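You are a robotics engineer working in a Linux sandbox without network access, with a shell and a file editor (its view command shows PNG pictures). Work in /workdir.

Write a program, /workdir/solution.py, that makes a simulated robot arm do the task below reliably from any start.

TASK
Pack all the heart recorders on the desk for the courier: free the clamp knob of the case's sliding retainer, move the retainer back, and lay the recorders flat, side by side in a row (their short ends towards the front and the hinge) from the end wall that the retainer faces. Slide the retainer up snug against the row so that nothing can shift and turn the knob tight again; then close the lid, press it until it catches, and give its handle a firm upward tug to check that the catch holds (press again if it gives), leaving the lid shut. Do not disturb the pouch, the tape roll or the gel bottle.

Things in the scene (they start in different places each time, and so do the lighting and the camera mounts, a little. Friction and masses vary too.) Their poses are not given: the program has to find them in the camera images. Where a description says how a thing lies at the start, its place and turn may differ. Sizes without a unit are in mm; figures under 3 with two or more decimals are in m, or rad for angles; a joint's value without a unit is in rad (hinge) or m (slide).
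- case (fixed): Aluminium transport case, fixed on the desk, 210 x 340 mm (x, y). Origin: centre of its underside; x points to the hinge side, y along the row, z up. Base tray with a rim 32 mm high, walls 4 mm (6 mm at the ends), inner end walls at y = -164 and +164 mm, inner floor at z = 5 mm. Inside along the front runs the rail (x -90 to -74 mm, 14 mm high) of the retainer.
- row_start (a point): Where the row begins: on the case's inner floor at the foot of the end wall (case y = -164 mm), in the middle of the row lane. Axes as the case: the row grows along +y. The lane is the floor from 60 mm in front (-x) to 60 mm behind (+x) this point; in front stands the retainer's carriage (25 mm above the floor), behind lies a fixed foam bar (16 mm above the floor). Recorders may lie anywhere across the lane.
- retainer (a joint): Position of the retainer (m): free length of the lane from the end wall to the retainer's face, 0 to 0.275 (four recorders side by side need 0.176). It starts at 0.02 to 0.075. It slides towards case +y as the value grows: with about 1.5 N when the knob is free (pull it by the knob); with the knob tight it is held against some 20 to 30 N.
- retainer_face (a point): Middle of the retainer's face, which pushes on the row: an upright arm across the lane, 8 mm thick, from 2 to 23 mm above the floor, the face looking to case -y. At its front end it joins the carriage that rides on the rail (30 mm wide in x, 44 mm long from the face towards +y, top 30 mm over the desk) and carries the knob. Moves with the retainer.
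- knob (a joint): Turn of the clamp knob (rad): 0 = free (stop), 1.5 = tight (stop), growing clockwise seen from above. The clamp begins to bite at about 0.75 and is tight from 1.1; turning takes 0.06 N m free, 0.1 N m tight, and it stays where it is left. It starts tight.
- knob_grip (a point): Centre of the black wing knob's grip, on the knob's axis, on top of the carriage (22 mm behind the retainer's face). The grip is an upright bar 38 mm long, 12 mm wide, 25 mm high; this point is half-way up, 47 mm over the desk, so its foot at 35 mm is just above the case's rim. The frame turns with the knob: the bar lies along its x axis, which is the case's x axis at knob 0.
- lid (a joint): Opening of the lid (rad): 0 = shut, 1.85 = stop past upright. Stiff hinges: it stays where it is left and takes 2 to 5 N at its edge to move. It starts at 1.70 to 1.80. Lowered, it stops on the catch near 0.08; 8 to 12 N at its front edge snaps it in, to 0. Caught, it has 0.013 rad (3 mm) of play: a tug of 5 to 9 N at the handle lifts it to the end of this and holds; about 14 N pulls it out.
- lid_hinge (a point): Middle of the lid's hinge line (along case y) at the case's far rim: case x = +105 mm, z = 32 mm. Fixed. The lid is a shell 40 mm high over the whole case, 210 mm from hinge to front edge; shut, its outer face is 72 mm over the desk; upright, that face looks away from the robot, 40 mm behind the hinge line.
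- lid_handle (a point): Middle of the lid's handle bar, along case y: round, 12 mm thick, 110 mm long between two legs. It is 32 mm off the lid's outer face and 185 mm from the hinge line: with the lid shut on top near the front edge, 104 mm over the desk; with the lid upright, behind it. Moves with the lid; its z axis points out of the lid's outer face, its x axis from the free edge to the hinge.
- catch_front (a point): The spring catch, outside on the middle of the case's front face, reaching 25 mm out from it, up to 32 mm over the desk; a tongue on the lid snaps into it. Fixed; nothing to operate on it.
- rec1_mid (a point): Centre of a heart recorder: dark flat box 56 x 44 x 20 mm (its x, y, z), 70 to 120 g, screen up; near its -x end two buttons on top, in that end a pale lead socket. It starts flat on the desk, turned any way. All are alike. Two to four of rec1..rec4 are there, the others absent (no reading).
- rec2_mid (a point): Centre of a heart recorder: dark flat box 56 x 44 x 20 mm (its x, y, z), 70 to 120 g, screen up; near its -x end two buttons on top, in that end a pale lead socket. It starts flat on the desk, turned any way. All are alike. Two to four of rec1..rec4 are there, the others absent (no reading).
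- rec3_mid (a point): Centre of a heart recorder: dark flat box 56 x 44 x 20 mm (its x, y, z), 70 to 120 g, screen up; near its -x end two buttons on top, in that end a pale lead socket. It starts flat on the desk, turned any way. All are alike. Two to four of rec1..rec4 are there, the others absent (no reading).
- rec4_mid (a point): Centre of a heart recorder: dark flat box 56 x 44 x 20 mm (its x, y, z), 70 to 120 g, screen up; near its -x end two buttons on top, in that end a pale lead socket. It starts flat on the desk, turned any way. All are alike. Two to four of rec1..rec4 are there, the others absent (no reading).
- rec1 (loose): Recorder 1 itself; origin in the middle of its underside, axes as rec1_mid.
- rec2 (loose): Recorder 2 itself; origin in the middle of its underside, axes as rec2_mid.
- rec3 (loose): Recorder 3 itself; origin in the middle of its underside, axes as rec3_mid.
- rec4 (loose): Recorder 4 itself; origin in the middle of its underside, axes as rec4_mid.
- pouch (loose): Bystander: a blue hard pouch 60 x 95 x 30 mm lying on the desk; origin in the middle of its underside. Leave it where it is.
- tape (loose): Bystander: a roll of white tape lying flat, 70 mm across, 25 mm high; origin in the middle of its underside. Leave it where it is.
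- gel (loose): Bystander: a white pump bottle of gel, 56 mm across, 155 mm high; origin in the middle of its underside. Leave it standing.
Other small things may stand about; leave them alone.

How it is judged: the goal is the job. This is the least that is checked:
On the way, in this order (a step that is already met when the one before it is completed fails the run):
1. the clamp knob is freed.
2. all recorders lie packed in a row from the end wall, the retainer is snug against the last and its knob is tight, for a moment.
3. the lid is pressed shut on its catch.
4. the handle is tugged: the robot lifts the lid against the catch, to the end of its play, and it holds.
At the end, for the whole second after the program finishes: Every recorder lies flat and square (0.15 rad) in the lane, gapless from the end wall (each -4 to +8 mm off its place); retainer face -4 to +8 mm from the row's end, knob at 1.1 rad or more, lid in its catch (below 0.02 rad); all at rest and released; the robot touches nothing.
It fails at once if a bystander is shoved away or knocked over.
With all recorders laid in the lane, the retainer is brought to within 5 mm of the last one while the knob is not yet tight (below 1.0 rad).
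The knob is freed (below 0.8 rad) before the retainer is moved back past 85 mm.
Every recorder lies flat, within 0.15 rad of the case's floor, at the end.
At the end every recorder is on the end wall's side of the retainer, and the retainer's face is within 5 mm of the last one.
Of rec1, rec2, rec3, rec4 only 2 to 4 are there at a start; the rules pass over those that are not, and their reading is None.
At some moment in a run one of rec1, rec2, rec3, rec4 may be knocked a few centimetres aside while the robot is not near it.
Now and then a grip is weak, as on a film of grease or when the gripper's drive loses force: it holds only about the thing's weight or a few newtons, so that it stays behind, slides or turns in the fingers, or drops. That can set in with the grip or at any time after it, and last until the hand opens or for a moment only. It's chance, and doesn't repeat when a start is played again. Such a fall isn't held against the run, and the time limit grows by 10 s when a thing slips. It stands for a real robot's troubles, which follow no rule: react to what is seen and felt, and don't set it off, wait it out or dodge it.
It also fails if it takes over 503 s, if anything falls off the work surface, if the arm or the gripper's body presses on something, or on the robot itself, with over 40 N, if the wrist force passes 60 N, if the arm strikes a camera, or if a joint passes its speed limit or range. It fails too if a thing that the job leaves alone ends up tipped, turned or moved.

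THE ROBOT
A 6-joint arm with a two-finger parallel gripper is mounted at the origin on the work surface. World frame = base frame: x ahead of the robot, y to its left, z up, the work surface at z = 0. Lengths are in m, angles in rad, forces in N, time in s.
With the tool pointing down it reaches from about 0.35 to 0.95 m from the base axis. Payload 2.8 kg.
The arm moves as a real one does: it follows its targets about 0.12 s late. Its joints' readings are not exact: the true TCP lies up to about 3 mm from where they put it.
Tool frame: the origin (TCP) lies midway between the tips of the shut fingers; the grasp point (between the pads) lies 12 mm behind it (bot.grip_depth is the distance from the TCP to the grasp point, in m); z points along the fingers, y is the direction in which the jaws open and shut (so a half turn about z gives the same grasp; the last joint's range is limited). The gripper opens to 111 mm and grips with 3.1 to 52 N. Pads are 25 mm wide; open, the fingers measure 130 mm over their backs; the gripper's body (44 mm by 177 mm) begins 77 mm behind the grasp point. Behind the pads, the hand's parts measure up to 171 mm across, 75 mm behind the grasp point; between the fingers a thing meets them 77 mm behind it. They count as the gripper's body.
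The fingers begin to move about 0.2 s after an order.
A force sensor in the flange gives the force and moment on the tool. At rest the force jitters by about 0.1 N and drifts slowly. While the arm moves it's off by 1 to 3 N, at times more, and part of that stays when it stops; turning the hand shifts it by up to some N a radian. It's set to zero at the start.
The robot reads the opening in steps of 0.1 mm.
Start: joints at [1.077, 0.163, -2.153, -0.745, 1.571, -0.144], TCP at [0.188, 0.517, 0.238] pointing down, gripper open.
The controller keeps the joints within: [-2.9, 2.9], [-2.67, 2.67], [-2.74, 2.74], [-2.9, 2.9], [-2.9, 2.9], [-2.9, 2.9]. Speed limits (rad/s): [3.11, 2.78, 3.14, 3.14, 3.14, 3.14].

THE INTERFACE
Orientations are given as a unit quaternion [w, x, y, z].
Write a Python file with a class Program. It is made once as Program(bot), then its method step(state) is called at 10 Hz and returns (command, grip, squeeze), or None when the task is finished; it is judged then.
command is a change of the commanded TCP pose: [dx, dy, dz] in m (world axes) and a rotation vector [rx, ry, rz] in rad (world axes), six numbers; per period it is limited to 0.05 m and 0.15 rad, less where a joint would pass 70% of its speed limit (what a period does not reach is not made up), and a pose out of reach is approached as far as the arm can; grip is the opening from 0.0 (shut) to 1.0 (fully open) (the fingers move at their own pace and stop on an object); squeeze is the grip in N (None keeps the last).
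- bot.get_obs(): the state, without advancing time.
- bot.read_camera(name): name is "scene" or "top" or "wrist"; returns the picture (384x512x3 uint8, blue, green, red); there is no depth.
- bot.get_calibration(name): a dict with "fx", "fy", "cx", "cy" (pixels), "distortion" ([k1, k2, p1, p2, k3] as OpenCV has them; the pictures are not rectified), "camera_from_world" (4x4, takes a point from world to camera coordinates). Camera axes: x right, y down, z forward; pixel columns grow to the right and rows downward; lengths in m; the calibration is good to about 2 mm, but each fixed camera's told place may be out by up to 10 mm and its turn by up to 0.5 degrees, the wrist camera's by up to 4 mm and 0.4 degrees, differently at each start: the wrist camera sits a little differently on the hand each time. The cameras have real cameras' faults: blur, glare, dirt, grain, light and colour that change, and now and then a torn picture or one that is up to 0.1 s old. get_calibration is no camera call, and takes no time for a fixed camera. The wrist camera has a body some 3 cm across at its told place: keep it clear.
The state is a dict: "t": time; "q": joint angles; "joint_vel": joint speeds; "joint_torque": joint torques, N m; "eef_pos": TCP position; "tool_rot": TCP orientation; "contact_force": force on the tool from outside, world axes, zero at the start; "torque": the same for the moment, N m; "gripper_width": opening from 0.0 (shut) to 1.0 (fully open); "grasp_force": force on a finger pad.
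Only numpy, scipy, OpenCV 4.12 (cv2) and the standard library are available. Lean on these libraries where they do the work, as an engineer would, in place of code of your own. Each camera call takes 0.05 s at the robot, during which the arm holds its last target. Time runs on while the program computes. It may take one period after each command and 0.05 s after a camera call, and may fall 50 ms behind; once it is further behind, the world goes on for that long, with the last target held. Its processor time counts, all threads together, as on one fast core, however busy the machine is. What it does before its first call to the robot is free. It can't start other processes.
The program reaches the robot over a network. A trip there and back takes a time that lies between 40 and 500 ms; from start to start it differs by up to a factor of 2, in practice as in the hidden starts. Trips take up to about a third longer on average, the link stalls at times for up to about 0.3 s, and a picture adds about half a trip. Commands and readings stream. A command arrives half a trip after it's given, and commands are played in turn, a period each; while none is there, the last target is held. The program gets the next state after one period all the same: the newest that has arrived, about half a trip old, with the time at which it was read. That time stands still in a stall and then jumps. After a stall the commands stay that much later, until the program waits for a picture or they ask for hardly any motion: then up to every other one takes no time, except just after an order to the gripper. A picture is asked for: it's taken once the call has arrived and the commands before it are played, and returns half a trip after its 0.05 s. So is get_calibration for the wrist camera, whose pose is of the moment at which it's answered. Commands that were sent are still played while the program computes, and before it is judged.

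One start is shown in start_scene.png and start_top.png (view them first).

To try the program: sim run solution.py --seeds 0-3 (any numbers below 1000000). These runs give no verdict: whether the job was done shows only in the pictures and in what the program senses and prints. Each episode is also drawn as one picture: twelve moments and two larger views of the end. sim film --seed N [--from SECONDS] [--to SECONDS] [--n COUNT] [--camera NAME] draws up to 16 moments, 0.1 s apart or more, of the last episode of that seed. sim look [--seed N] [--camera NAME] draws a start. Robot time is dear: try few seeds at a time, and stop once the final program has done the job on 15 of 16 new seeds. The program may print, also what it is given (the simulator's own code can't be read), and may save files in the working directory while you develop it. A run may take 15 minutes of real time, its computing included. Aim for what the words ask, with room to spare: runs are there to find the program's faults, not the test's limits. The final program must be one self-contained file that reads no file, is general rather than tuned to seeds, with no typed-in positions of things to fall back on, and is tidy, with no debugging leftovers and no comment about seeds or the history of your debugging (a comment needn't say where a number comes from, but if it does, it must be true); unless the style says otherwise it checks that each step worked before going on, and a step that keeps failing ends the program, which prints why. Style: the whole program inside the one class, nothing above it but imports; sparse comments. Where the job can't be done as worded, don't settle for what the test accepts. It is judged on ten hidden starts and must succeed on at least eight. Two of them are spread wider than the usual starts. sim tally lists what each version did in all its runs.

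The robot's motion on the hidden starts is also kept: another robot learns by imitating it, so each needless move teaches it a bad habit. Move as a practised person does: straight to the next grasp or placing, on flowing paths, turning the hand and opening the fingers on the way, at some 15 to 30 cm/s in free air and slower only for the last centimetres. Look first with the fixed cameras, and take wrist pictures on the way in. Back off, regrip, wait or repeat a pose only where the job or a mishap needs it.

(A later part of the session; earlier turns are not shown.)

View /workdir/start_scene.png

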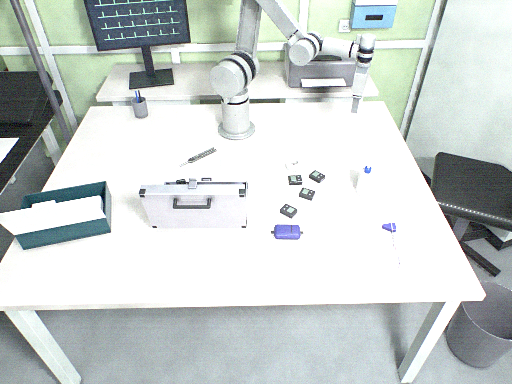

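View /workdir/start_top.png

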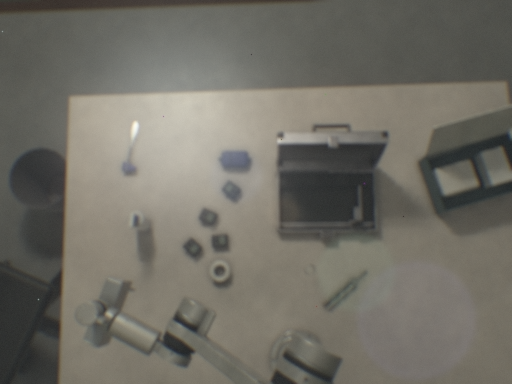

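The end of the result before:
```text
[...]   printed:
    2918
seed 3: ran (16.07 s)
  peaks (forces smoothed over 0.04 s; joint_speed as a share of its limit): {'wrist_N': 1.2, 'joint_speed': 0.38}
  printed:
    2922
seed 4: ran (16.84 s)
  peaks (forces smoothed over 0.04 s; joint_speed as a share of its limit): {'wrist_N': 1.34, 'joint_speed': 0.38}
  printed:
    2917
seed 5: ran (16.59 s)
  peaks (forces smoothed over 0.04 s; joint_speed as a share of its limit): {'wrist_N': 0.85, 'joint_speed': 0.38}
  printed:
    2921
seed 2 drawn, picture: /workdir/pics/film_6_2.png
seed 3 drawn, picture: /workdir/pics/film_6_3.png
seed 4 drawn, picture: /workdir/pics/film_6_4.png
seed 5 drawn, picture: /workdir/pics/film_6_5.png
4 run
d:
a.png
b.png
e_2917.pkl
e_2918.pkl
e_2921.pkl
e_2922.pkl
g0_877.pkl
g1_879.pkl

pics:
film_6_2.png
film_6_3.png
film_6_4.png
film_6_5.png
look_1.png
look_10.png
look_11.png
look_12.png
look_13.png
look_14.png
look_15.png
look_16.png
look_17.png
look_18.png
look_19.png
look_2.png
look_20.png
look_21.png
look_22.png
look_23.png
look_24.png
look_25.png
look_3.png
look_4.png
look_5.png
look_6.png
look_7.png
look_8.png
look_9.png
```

```bash
cd /workdir; mv d/e_2918.pkl d/e2.pkl; mv d/e_2922.pkl d/e3.pkl; mv d/e_2917.pkl d/e4.pkl; mv d/e_2921.pkl d/e5.pkl; python3 -c "
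import pickle,cv2,numpy as np
np.set_printoptions(precision=4,suppress=True,linewidth=200)
rows=[]
for k in range(2,6):
    log,p=pickle.load(open('d/e%d.pkl'%k,'rb'))
    rows.append(np.hstack([x[1] for x in p[3:]]))
    for x in p: print(x[0],x[6],x[3]['t'],x[4]['t'],x[3]['eef_pos']-x[5][:3],x[4]['eef_pos']-x[5][:3])
    if k==2:
        for st,c in log: print(round(st['t'],2),st['eef_pos'],c,st['contact_force'],round(st['gripper_width'],3))
cv2.imwrite('d/a.png',np.vstack(rows))
"
```

View /workdir/d/a.png

```text
top 0.0 0.5 0.5 [ 0. -0.  0.] [ 0. -0.  0.]
scene 0.5 1.3 1.3 [ 0. -0. -0.] [ 0. -0. -0.]
wrist 1.3 2.05 2.6083 [0. 0. 0.] [0. 0. 0.]
wrist 5.0 5.8167 6.2917 [0.0001 0.0004 0.0009] [0.0002 0.0004 0.0004]
wrist 8.6333 9.6167 10.075 [-0.0001  0.0004  0.0007] [0.0001 0.0004 0.0002]
wrist 11.5083 12.3417 12.85 [0.     0.0003 0.0003] [0.     0.0003 0.0003]
wrist 14.825 15.6667 16.125 [ 0.0006 -0.0001  0.0008] [0.0003 0.0004 0.0006]
0.0 [0.1883 0.5163 0.2378] [0.1883 0.5163 0.2378 1.221 ] [0. 0. 0.] 1.001
2.69 [0.1883 0.5163 0.2378] [0.19   0.5145 0.2377 1.2137] [0.113  0.0727 0.1538] 1.001
2.79 [0.1883 0.5163 0.2378] [0.1951 0.5094 0.2372 1.1926] [ 0.1511 -0.0122 -0.0234] 1.001
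2.89 [0.1883 0.5163 0.2378] [0.2031 0.5013 0.2364 1.1591] [-0.1233 -0.0948 -0.0979] 1.001
2.99 [0.1883 0.5163 0.2378] [0.2137 0.4905 0.2354 1.1146] [ 0.2459 -0.195   0.1604] 1.001
3.11 [0.1883 0.5163 0.2378] [0.2266 0.4773 0.2342 1.0605] [ 0.0481 -0.2211  0.1356] 1.001
3.18 [0.1883 0.5163 0.2378] [0.2415 0.4622 0.2328 0.9981] [ 0.1284 -0.0226  0.0757] 1.001
3.23 [0.1883 0.5163 0.2379] [0.2581 0.4454 0.2312 0.9288] [-0.1876 -0.1741  0.1048] 1.001
3.33 [0.1907 0.5142 0.2376] [0.2759 0.4273 0.2295 0.8541] [ 0.4126 -0.3291  0.5732] 1.001
3.48 [0.1989 0.5055 0.2367] [0.2948 0.4081 0.2277 0.7752] [-1.0482  0.0133  0.3646] 1.001
3.57 [0.2079 0.4965 0.2361] [0.3143 0.3883 0.2258 0.6935] [-0.6096  0.7677  0.2646] 1.001
3.67 [0.2202 0.4843 0.2354] [0.3341 0.3681 0.2239 0.6105] [-0.5573 -1.496   0.5247] 1.001
3.78 [0.2367 0.4677 0.234 ] [0.354  0.348  0.222  0.5275] [-1.3828  0.8403  0.5077] 1.001
3.88 [0.2527 0.4516 0.2326] [0.3735 0.3282 0.2202 0.4458] [-0.8816  0.3901  0.5973] 1.001
3.92 [0.2583 0.4458 0.2321] [0.3923 0.309  0.2184 0.3669] [-0.6636 -0.1169  0.7722] 1.001
4.02 [0.2761 0.4279 0.2306] [0.4102 0.2909 0.2167 0.2922] [-0.5903 -0.8236 -1.309 ] 1.001
4.19 [0.3094 0.3941 0.2276] [0.4267 0.2741 0.2151 0.2229] [-1.0508  0.1505  0.6113] 1.001
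4.27 [0.3242 0.3791 0.2263] [0.4416 0.259  0.2137 0.1605] [ 0.1838 -0.8103 -0.548 ] 1.001
4.37 [0.344  0.359  0.2248] [0.4546 0.2458 0.2124 0.1064] [-1.9013 -1.0446 -0.125 ] 1.001
4.49 [0.3689 0.3342 0.2253] [0.4652 0.235  0.2114 0.0619] [-2.3819  0.433   0.3745] 1.001
4.59 [0.3874 0.3145 0.2242] [0.4732 0.2269 0.2106 0.0284] [-1.1445 -1.1851  0.143 ] 1.001
4.69 [0.4031 0.2948 0.2199] [0.4782 0.2218 0.2102 0.0073] [-1.4956 -1.9271  1.1855] 1.001
4.73 [0.4093 0.287  0.2182] [0.48 0.22 0.21 0.  ] [-0.7119 -1.5306  0.9812] 1.001
4.9 [0.4353 0.2604 0.2153] [0.48 0.22 0.21 0.  ] [-1.9793 -1.8719 -0.4409] 1.001
5.0 [0.4485 0.2469 0.214 ] [0.48 0.22 0.21 0.  ] [-2.3873 -1.2015 -2.3318] 1.001
6.42 [0.4801 0.2204 0.2102] [ 0.4799  0.2181  0.2098 -0.0094] [-1.7801 -2.0348  0.1081] 1.001
6.53 [0.4801 0.2204 0.2102] [ 0.4795  0.2125  0.2093 -0.0366] [-1.9342 -1.9691  0.0867] 1.001
6.63 [0.4801 0.2204 0.2102] [ 0.479   0.2038  0.2085 -0.0796] [-1.9227 -1.8259  0.0031] 1.001
6.77 [0.4801 0.2204 0.2102] [ 0.4783  0.1921  0.2074 -0.1368] [-1.7911 -1.869  -0.0412] 1.001
6.87 [0.4801 0.2204 0.2102] [ 0.4774  0.1779  0.2061 -0.2064] [-1.8168 -2.0171  0.2054] 1.001
6.96 [0.4801 0.2204 0.2102] [ 0.4763  0.1616  0.2045 -0.2866] [-1.7502 -1.6888  0.2157] 1.001
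7.06 [0.4807 0.2194 0.2103] [ 0.4752  0.1434  0.2028 -0.3757] [-2.3246 -1.3726 -0.3448] 1.001
7.13 [0.4826 0.2169 0.211 ] [ 0.474   0.1238  0.201  -0.4718] [-1.5109 -0.8982  0.3666] 1.001
7.23 [0.4824 0.2124 0.2093] [ 0.4727  0.1032  0.199  -0.5733] [-2.5858 -1.2489  0.2548] 1.001
7.35 [0.48   0.2024 0.2071] [ 0.4714  0.0818  0.197  -0.6782] [-2.922   0.148  -0.4307] 1.001
7.47 [0.4792 0.1881 0.2069] [ 0.47   0.06   0.195 -0.785] [-2.2514 -0.8461 -0.0695] 1.001
7.57 [0.4784 0.1732 0.2058] [ 0.4686  0.0382  0.193  -0.8918] [-2.6844 -0.2799  0.4444] 1.001
7.66 [0.4774 0.1578 0.2043] [ 0.4673  0.0168  0.191  -0.9967] [-1.2672 -1.4945 -0.5301] 1.001
7.76 [0.4763 0.1393 0.2026] [ 0.466  -0.0038  0.189  -1.0982] [-4.6436 -0.7109 -0.2435] 1.001
7.86 [0.4751 0.1195 0.2009] [ 0.4648 -0.0234  0.1872 -1.1943] [-4.201  -1.6417  0.1654] 1.001
7.96 [0.4738 0.0987 0.199 ] [ 0.4637 -0.0416  0.1855 -1.2834] [-3.9069 -0.5161  0.6462] 1.001
8.05 [0.4726 0.079  0.1973] [ 0.4626 -0.0579  0.1839 -1.3636] [-3.1862  0.4254  1.1089] 1.001
8.18 [0.4709 0.0518 0.1948] [ 0.4617 -0.0721  0.1826 -1.4332] [-3.6852 -0.4924 -0.0523] 1.001
8.28 [0.4696 0.0301 0.1928] [ 0.461  -0.0838  0.1815 -1.4904] [-3.6412 -0.1345  0.3185] 1.001
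8.32 [0.4689 0.0194 0.1919] [ 0.4605 -0.0925  0.1807 -1.5334] [-3.5998  0.0355 -0.167 ] 1.001
8.42 [0.4679 0.0003 0.1911] [ 0.4601 -0.0981  0.1802 -1.5606] [-2.4495 -0.9623 -0.6502] 1.001
8.5 [ 0.4671 -0.0164  0.1909] [ 0.46 -0.1   0.18 -1.57] [-3.4434 -0.9355 -0.6299] 1.001
8.53 [ 0.4669 -0.0229  0.191 ] [ 0.46 -0.1   0.18 -1.57] [-2.7404  0.7809  0.2837] 1.001
8.63 [ 0.466  -0.0412  0.1905] [ 0.46 -0.1   0.18 -1.57] [-2.8992 -0.5638 -0.3746] 1.001
10.15 [ 0.4601 -0.0996  0.1802] [ 0.46   -0.1024  0.1786 -1.57  ] [-4.0904  0.5926 -0.0303] 1.001
10.25 [ 0.4601 -0.0996  0.1802] [ 0.46   -0.1089  0.1748 -1.57  ] [-4.0853  0.4832 -0.1599] 1.001
10.42 [ 0.4601 -0.0996  0.1802] [ 0.46   -0.1187  0.1691 -1.57  ] [-4.2066  0.7341  0.0387] 1.001
10.52 [ 0.4601 -0.0996  0.1802] [ 0.46   -0.1311  0.1619 -1.57  ] [-4.0155  0.5606 -0.1967] 1.001
10.62 [ 0.4601 -0.0996  0.1802] [ 0.46   -0.1451  0.1537 -1.57  ] [-4.1497  0.5041  0.0284] 1.001
10.72 [ 0.4601 -0.0996  0.1802] [ 0.46  -0.16   0.145 -1.57 ] [-3.9134  0.7609 -0.1301] 1.001
10.82 [ 0.4607 -0.1008  0.1802] [ 0.46   -0.1749  0.1363 -1.57  ] [-4.3793  0.5827  0.0186] 1.001
10.93 [ 0.4611 -0.1057  0.1782] [ 0.46   -0.1889  0.1281 -1.57  ] [-3.6427  0.5996  0.2314] 1.001
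11.01 [ 0.4613 -0.1127  0.1743] [ 0.46   -0.2012  0.1209 -1.57  ] [-3.5803  0.6232  0.7944] 1.001
11.11 [ 0.4609 -0.1238  0.1672] [ 0.46   -0.2111  0.1152 -1.57  ] [-4.7893  1.6906  1.2478] 1.001
11.19 [ 0.46   -0.1343  0.1599] [ 0.46   -0.2176  0.1114 -1.57  ] [-4.4615  0.5157  1.0039] 1.001
11.29 [ 0.4594 -0.1468  0.1516] [ 0.46 -0.22  0.11 -1.57] [-3.8953  1.5544  0.2264] 1.001
11.41 [ 0.4598 -0.1634  0.1428] [ 0.46 -0.22  0.11 -1.57] [-3.3685  0.5897  1.0705] 1.001
11.51 [ 0.4596 -0.1779  0.134 ] [ 0.46 -0.22  0.11 -1.57] [-3.6415  1.2211 -0.1686] 1.001
12.96 [ 0.46   -0.2197  0.1103] [ 0.46   -0.2194  0.11   -1.556 ] [-2.9981  0.7883 -0.1053] 1.001
13.06 [ 0.46   -0.2197  0.1103] [ 0.46   -0.2176  0.11   -1.5162] [-3.2695  0.7197 -0.0967] 1.001
13.14 [ 0.46   -0.2197  0.1103] [ 0.46   -0.2148  0.11   -1.4537] [-3.3107  0.7689 -0.0777] 1.001
13.24 [ 0.46   -0.2197  0.1103] [ 0.46   -0.2112  0.11   -1.3719] [-3.5952  0.7226 -0.2282] 1.001
13.34 [ 0.46   -0.2197  0.1103] [ 0.46   -0.2068  0.11   -1.2739] [-3.316   0.6068  0.068 ] 1.001
13.44 [ 0.46   -0.2197  0.1103] [ 0.46   -0.2019  0.11   -1.163 ] [-3.5593  0.695  -0.0903] 1.001
13.57 [ 0.46   -0.2197  0.1103] [ 0.46   -0.1965  0.11   -1.0424] [-4.2137  1.3218 -0.3521] 0.988
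13.66 [ 0.4602 -0.2198  0.1106] [ 0.46   -0.1908  0.11   -0.9153] [-2.9012  1.244  -0.1053] 0.906
13.76 [ 0.4613 -0.2189  0.1111] [ 0.46  -0.185  0.11  -0.785] [-3.4407  0.0835 -0.9492] 0.798
13.88 [ 0.4628 -0.2163  0.1121] [ 0.46   -0.1792  0.11   -0.6547] [-3.9612  0.41    0.1557] 0.661
13.98 [ 0.4627 -0.2123  0.1121] [ 0.46   -0.1735  0.11   -0.5276] [-3.6413  0.5068 -0.4811] 0.549
14.06 [ 0.4627 -0.2087  0.1121] [ 0.46   -0.1681  0.11   -0.407 ] [-3.3226 -0.6871  0.0432] 0.466
14.16 [ 0.4628 -0.2034  0.1121] [ 0.46   -0.1632  0.11   -0.2961] [-1.8816 -1.1192  0.6685] 0.409
14.18 [ 0.4628 -0.2025  0.1121] [ 0.46   -0.1588  0.11   -0.1981] [-3.0573 -0.4888 -0.0702] 0.406
14.28 [ 0.4629 -0.1968  0.1121] [ 0.46   -0.1552  0.11   -0.1163] [-4.1851 -0.9802 -0.9518] 0.401
14.47 [ 0.463  -0.1856  0.1121] [ 0.46   -0.1524  0.11   -0.0538] [-3.1991 -1.2959 -0.2073] 0.4
14.53 [ 0.4631 -0.1818  0.1121] [ 0.46   -0.1506  0.11   -0.014 ] [-4.1506 -1.5296 -1.0144] 0.4
14.63 [ 0.4631 -0.1762  0.1121] [ 0.46 -0.15  0.11  0.  ] [-3.0245 -1.2948  0.3681] 0.4
14.72 [ 0.4632 -0.1714  0.1121] [ 0.46 -0.15  0.11  0.  ] [-2.6612 -1.4272  0.2331] 0.4
14.82 [ 0.4633 -0.1666  0.1121] [ 0.46 -0.15  0.11  0.  ] [-2.6473 -2.3574 -0.1626] 0.4
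16.23 [ 0.4602 -0.1496  0.1106] [ 0.46 -0.15  0.11  0.  ] [-2.3736 -1.2069  0.881 ] 0.4
16.33 [ 0.4602 -0.1496  0.1106] [ 0.46 -0.15  0.11  0.  ] [-2.2506 -1.0354  0.7366] 0.4
16.43 [ 0.4602 -0.1496  0.1106] [ 0.46 -0.15  0.11  0.  ] [-2.0749 -1.3193  0.6262] 0.4
16.52 [ 0.4602 -0.1496  0.1106] [ 0.46 -0.15  0.11  0.  ] [-2.1257 -1.1593  0.653 ] 0.4
16.62 [ 0.4602 -0.1496  0.1106] [ 0.46 -0.15  0.11  0.  ] [-2.2269 -1.0485  0.5702] 0.4
16.65 [ 0.4602 -0.1496  0.1106] [ 0.46 -0.15  0.11  0.  ] [-2.206  -1.1658  0.7119] 0.4
16.74 [ 0.4602 -0.1496  0.1106] [ 0.46 -0.15  0.11  0.  ] [-1.9401 -1.2675  0.7308] 0.4
16.79 [ 0.4602 -0.1496  0.1106] [ 0.46 -0.15  0.11  0.  ] [-1.99   -1.2497  0.5537] 0.4
top 0.0 0.3583 0.3583 [ 0. -0.  0.] [ 0. -0.  0.]
scene 0.3583 0.825 0.825 [0. 0. 0.] [0. 0. 0.]
wrist 0.825 1.3833 1.6833 [ 0. -0.  0.] [-0. -0. -0.]
wrist 4.0917 4.7083 5.0083 [0.0001 0.0004 0.0008] [0.0002 0.0004 0.0009]
wrist 7.3583 7.9917 8.325 [-0.0003  0.0006  0.0004] [0.0002 0.0004 0.0008]
wrist 9.7167 10.25 10.6333 [-0.      0.0003  0.0003] [-0.      0.0003  0.0003]
wrist 12.6083 13.225 13.5833 [ 0.0007 -0.0004  0.0009] [0.0003 0.0003 0.0007]
top 0.0 0.45 0.45 [ 0. -0.  0.] [ 0. -0.  0.]
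scene 0.45 1.1667 1.1667 [-0. -0. -0.] [-0. -0. -0.]
wrist 1.1667 1.7333 2.125 [-0. -0.  0.] [0. 0. 0.]
wrist 4.525 5.1167 5.5833 [0.0001 0.0002 0.0004] [0.0002 0.0002 0.0005]
wrist 7.9667 8.5417 8.925 [-0.0008  0.0008  0.0001] [0.0002 0.0004 0.0008]
wrist 10.3667 10.9917 11.3583 [0.     0.0003 0.0003] [0.     0.0003 0.0003]
wrist 13.3667 13.9583 14.3417 [ 0.0007 -0.0004  0.0009] [0.0003 0.0003 0.0007]
top 0.0 0.4917 0.4917 [ 0. -0. -0.] [ 0. -0. -0.]
scene 0.4917 1.075 1.075 [-0. -0. -0.] [-0. -0. -0.]
wrist 1.075 1.6167 1.9583 [ 0. -0. -0.] [-0. -0. -0.]
wrist 4.3583 4.9583 5.3167 [0.0001 0.0003 0.0008] [0.0002 0.0004 0.0009]
wrist 7.725 8.3333 8.75 [-0.0004  0.0006  0.0004] [0.0002 0.0003 0.0008]
wrist 10.15 10.8 11.125 [0.0001 0.0004 0.0004] [0.0001 0.0004 0.0004]
wrist 13.125 13.75 14.1167 [ 0.0007 -0.0003  0.0008] [0.0003 0.0003 0.0006]
```

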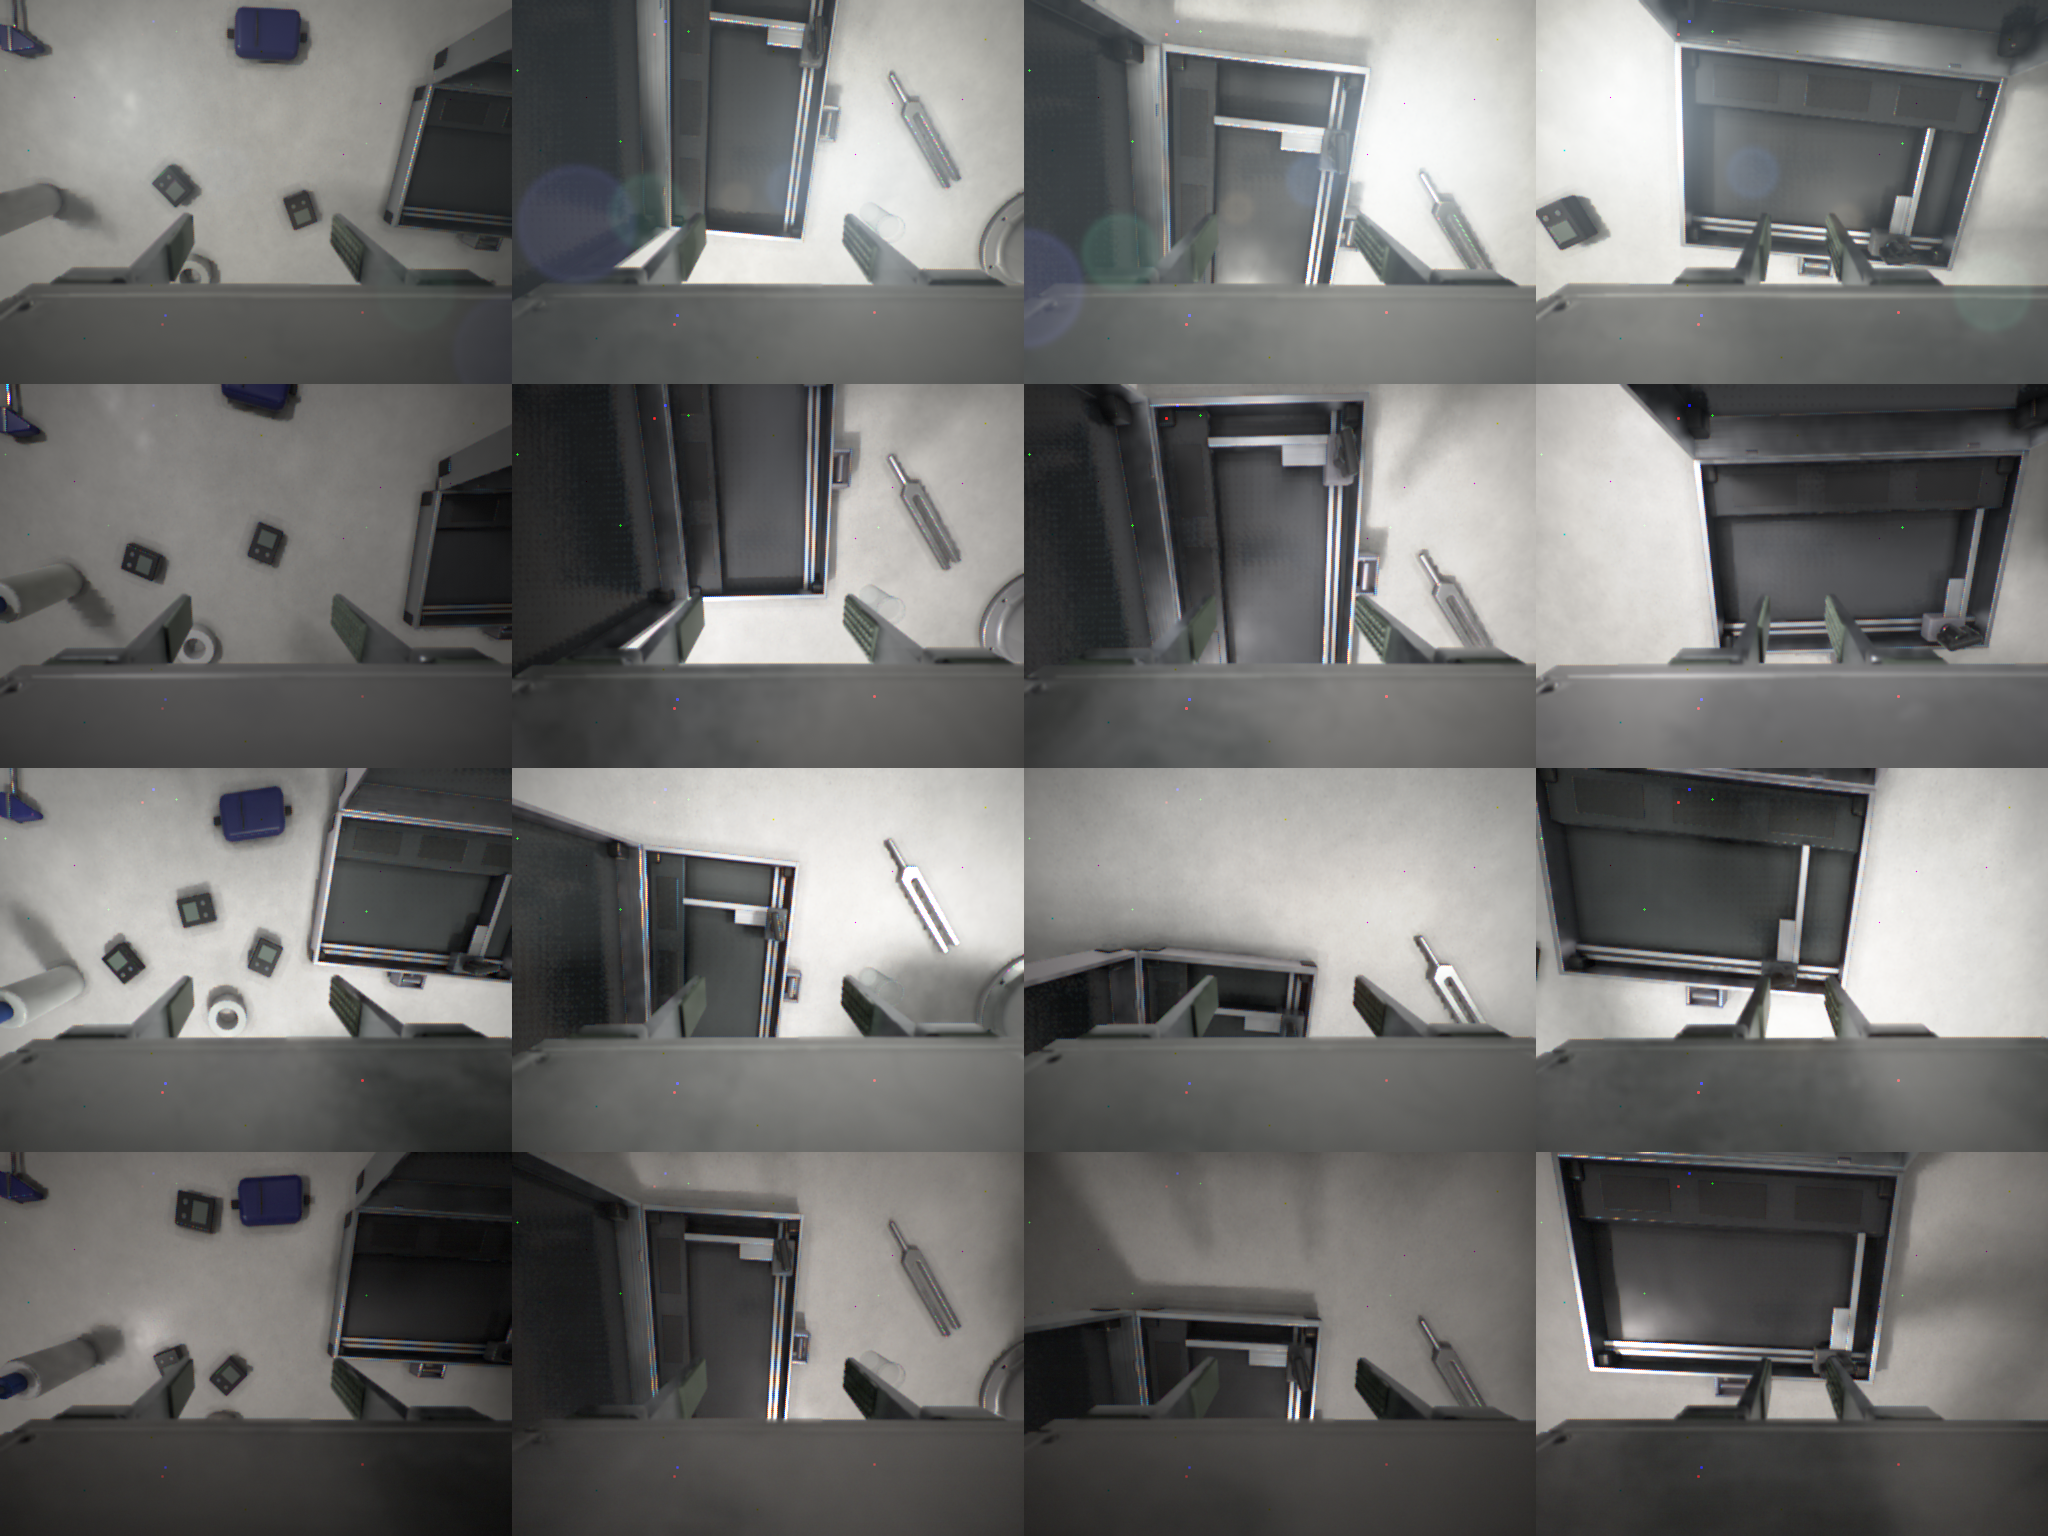

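```bash
cd /workdir; cat > u.py <<'E'
import pickle,cv2,numpy as np
from scipy.spatial.transform import Rotation as Rot
np.set_printoptions(precision=4,suppress=True,linewidth=200)
def T(st):
    M=np.eye(4); M[:3,:3]=Rot.from_quat(np.roll(st['tool_rot'],-1)).as_matrix(); M[:3,3]=st['eef_pos']; return M
def load(k): return pickle.load(open('d/e%d.pkl'%k,'rb'))
def proj(c,P):
    M=c['camera_from_world']; q=np.asarray(P)@M[:3,:3].T+M[:3,3]
    return np.stack([c['fx']*q[...,0]/q[...,2]+c['cx'],c['fy']*q[...,1]/q[...,2]+c['cy']],-1)
def rect(im,c,z,x0,x1,y0,y1,r):
    X,Y=np.meshgrid(np.arange(x1,x0,-r),np.arange(y1,y0,-r),indexing='ij')
    uv=proj(c,np.stack([X,Y,X*0+z],-1)).astype('f4'); return cv2.remap(im,uv[...,0],uv[...,1],cv2.INTER_CUBIC)
E
python3 -c "
from u import *
rows=[];r2=[]
for k in range(2,6):
    log,p=load(k)
    for x in p[2:]:
        M=np.linalg.inv(x[2]['camera_from_world']@T(x[4])); print(M[:3,3],Rot.from_matrix(M[:3,:3]).as_rotvec(), Rot.from_matrix(T(x[4])[:3,:3]).as_euler('xyz'))
    im=p[2][1]
    rows.append(cv2.resize(im[200:300,130:400],None,fx=4,fy=4,interpolation=cv2.INTER_CUBIC))
    c=dict(p[2][2]);c['camera_from_world']=c['camera_from_world']@T(p[2][4])
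    for sy in (-1,1):
      for P in [[-.0125,sy*.0555,0],[.0125,sy*.0555,0],[-.0125,sy*.0555,-.023],[.0125,sy*.0555,-.023]]:
        u=proj(c,P); cv2.circle(rows[-1],tuple(((u-[130,200]+.5)*4).astype(int).tolist()),2,(0,0,255),-1)
    im,cx,cy={2:(p[5][1],300,140),3:(p[5][1],300,70),4:(p[4][1],250,150),5:(p[4][1],250,100)}[k]
    r2.append(cv2.resize(im[cy-50:cy+50,cx-130:cx+80],None,fx=4,fy=4,interpolation=cv2.INTER_CUBIC))
cv2.imwrite('d/a.png',np.hstack([np.vstack(rows),np.vstack(r2)]))
"
```

View /workdir/d/a.png

```text
[ 0.0682 -0.0062 -0.1625] [-0.1965 -0.1968  1.5608] [-3.1413  0.0016  1.221 ]
[ 0.0682 -0.0062 -0.1625] [-0.1965 -0.1968  1.5608] [3.1415 0.0005 0.0001]
[ 0.0682 -0.0062 -0.1625] [-0.1965 -0.1968  1.5608] [ 3.1408  0.0003 -1.5701]
[ 0.0682 -0.0062 -0.1625] [-0.1965 -0.1967  1.5607] [ 3.141   0.0004 -1.5703]
[ 0.0682 -0.0062 -0.1625] [-0.1965 -0.1967  1.5607] [-3.1416  0.      0.    ]
[ 0.0682 -0.0062 -0.1625] [-0.1965 -0.1967  1.5608] [-3.1414  0.0016  1.221 ]
[ 0.0682 -0.0062 -0.1625] [-0.1965 -0.1967  1.5608] [-3.1415 -0.0004 -0.    ]
[ 0.0682 -0.0062 -0.1625] [-0.1965 -0.1968  1.5607] [-3.1413 -0.0001 -1.57  ]
[ 0.0682 -0.0062 -0.1625] [-0.1965 -0.1967  1.5608] [ 3.141   0.0004 -1.5703]
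[ 0.0682 -0.0062 -0.1625] [-0.1965 -0.1967  1.5608] [-3.1416 -0.     -0.    ]
[ 0.0682 -0.0062 -0.1625] [-0.1965 -0.1968  1.5608] [-3.1414  0.0016  1.221 ]
[ 0.0682 -0.0062 -0.1625] [-0.1965 -0.1968  1.5608] [ 3.1415  0.0002 -0.0003]
[ 0.0682 -0.0062 -0.1625] [-0.1965 -0.1967  1.5607] [-3.1412 -0.0001 -1.5701]
[ 0.0682 -0.0062 -0.1625] [-0.1965 -0.1968  1.5608] [ 3.1411  0.0003 -1.5702]
[ 0.0682 -0.0062 -0.1625] [-0.1965 -0.1968  1.5607] [ 3.1416 -0.      0.    ]
[ 0.0682 -0.0062 -0.1625] [-0.1965 -0.1968  1.5608] [-3.1414  0.0016  1.221 ]
[ 0.0682 -0.0062 -0.1625] [-0.1965 -0.1967  1.5608] [-3.1415 -0.0004 -0.    ]
[ 0.0682 -0.0062 -0.1625] [-0.1965 -0.1967  1.5607] [-3.1412 -0.0002 -1.5701]
[ 0.0682 -0.0062 -0.1625] [-0.1965 -0.1968  1.5608] [ 3.1413  0.0002 -1.5701]
[ 0.0682 -0.0062 -0.1625] [-0.1965 -0.1967  1.5608] [ 3.1416 -0.     -0.    ]
```

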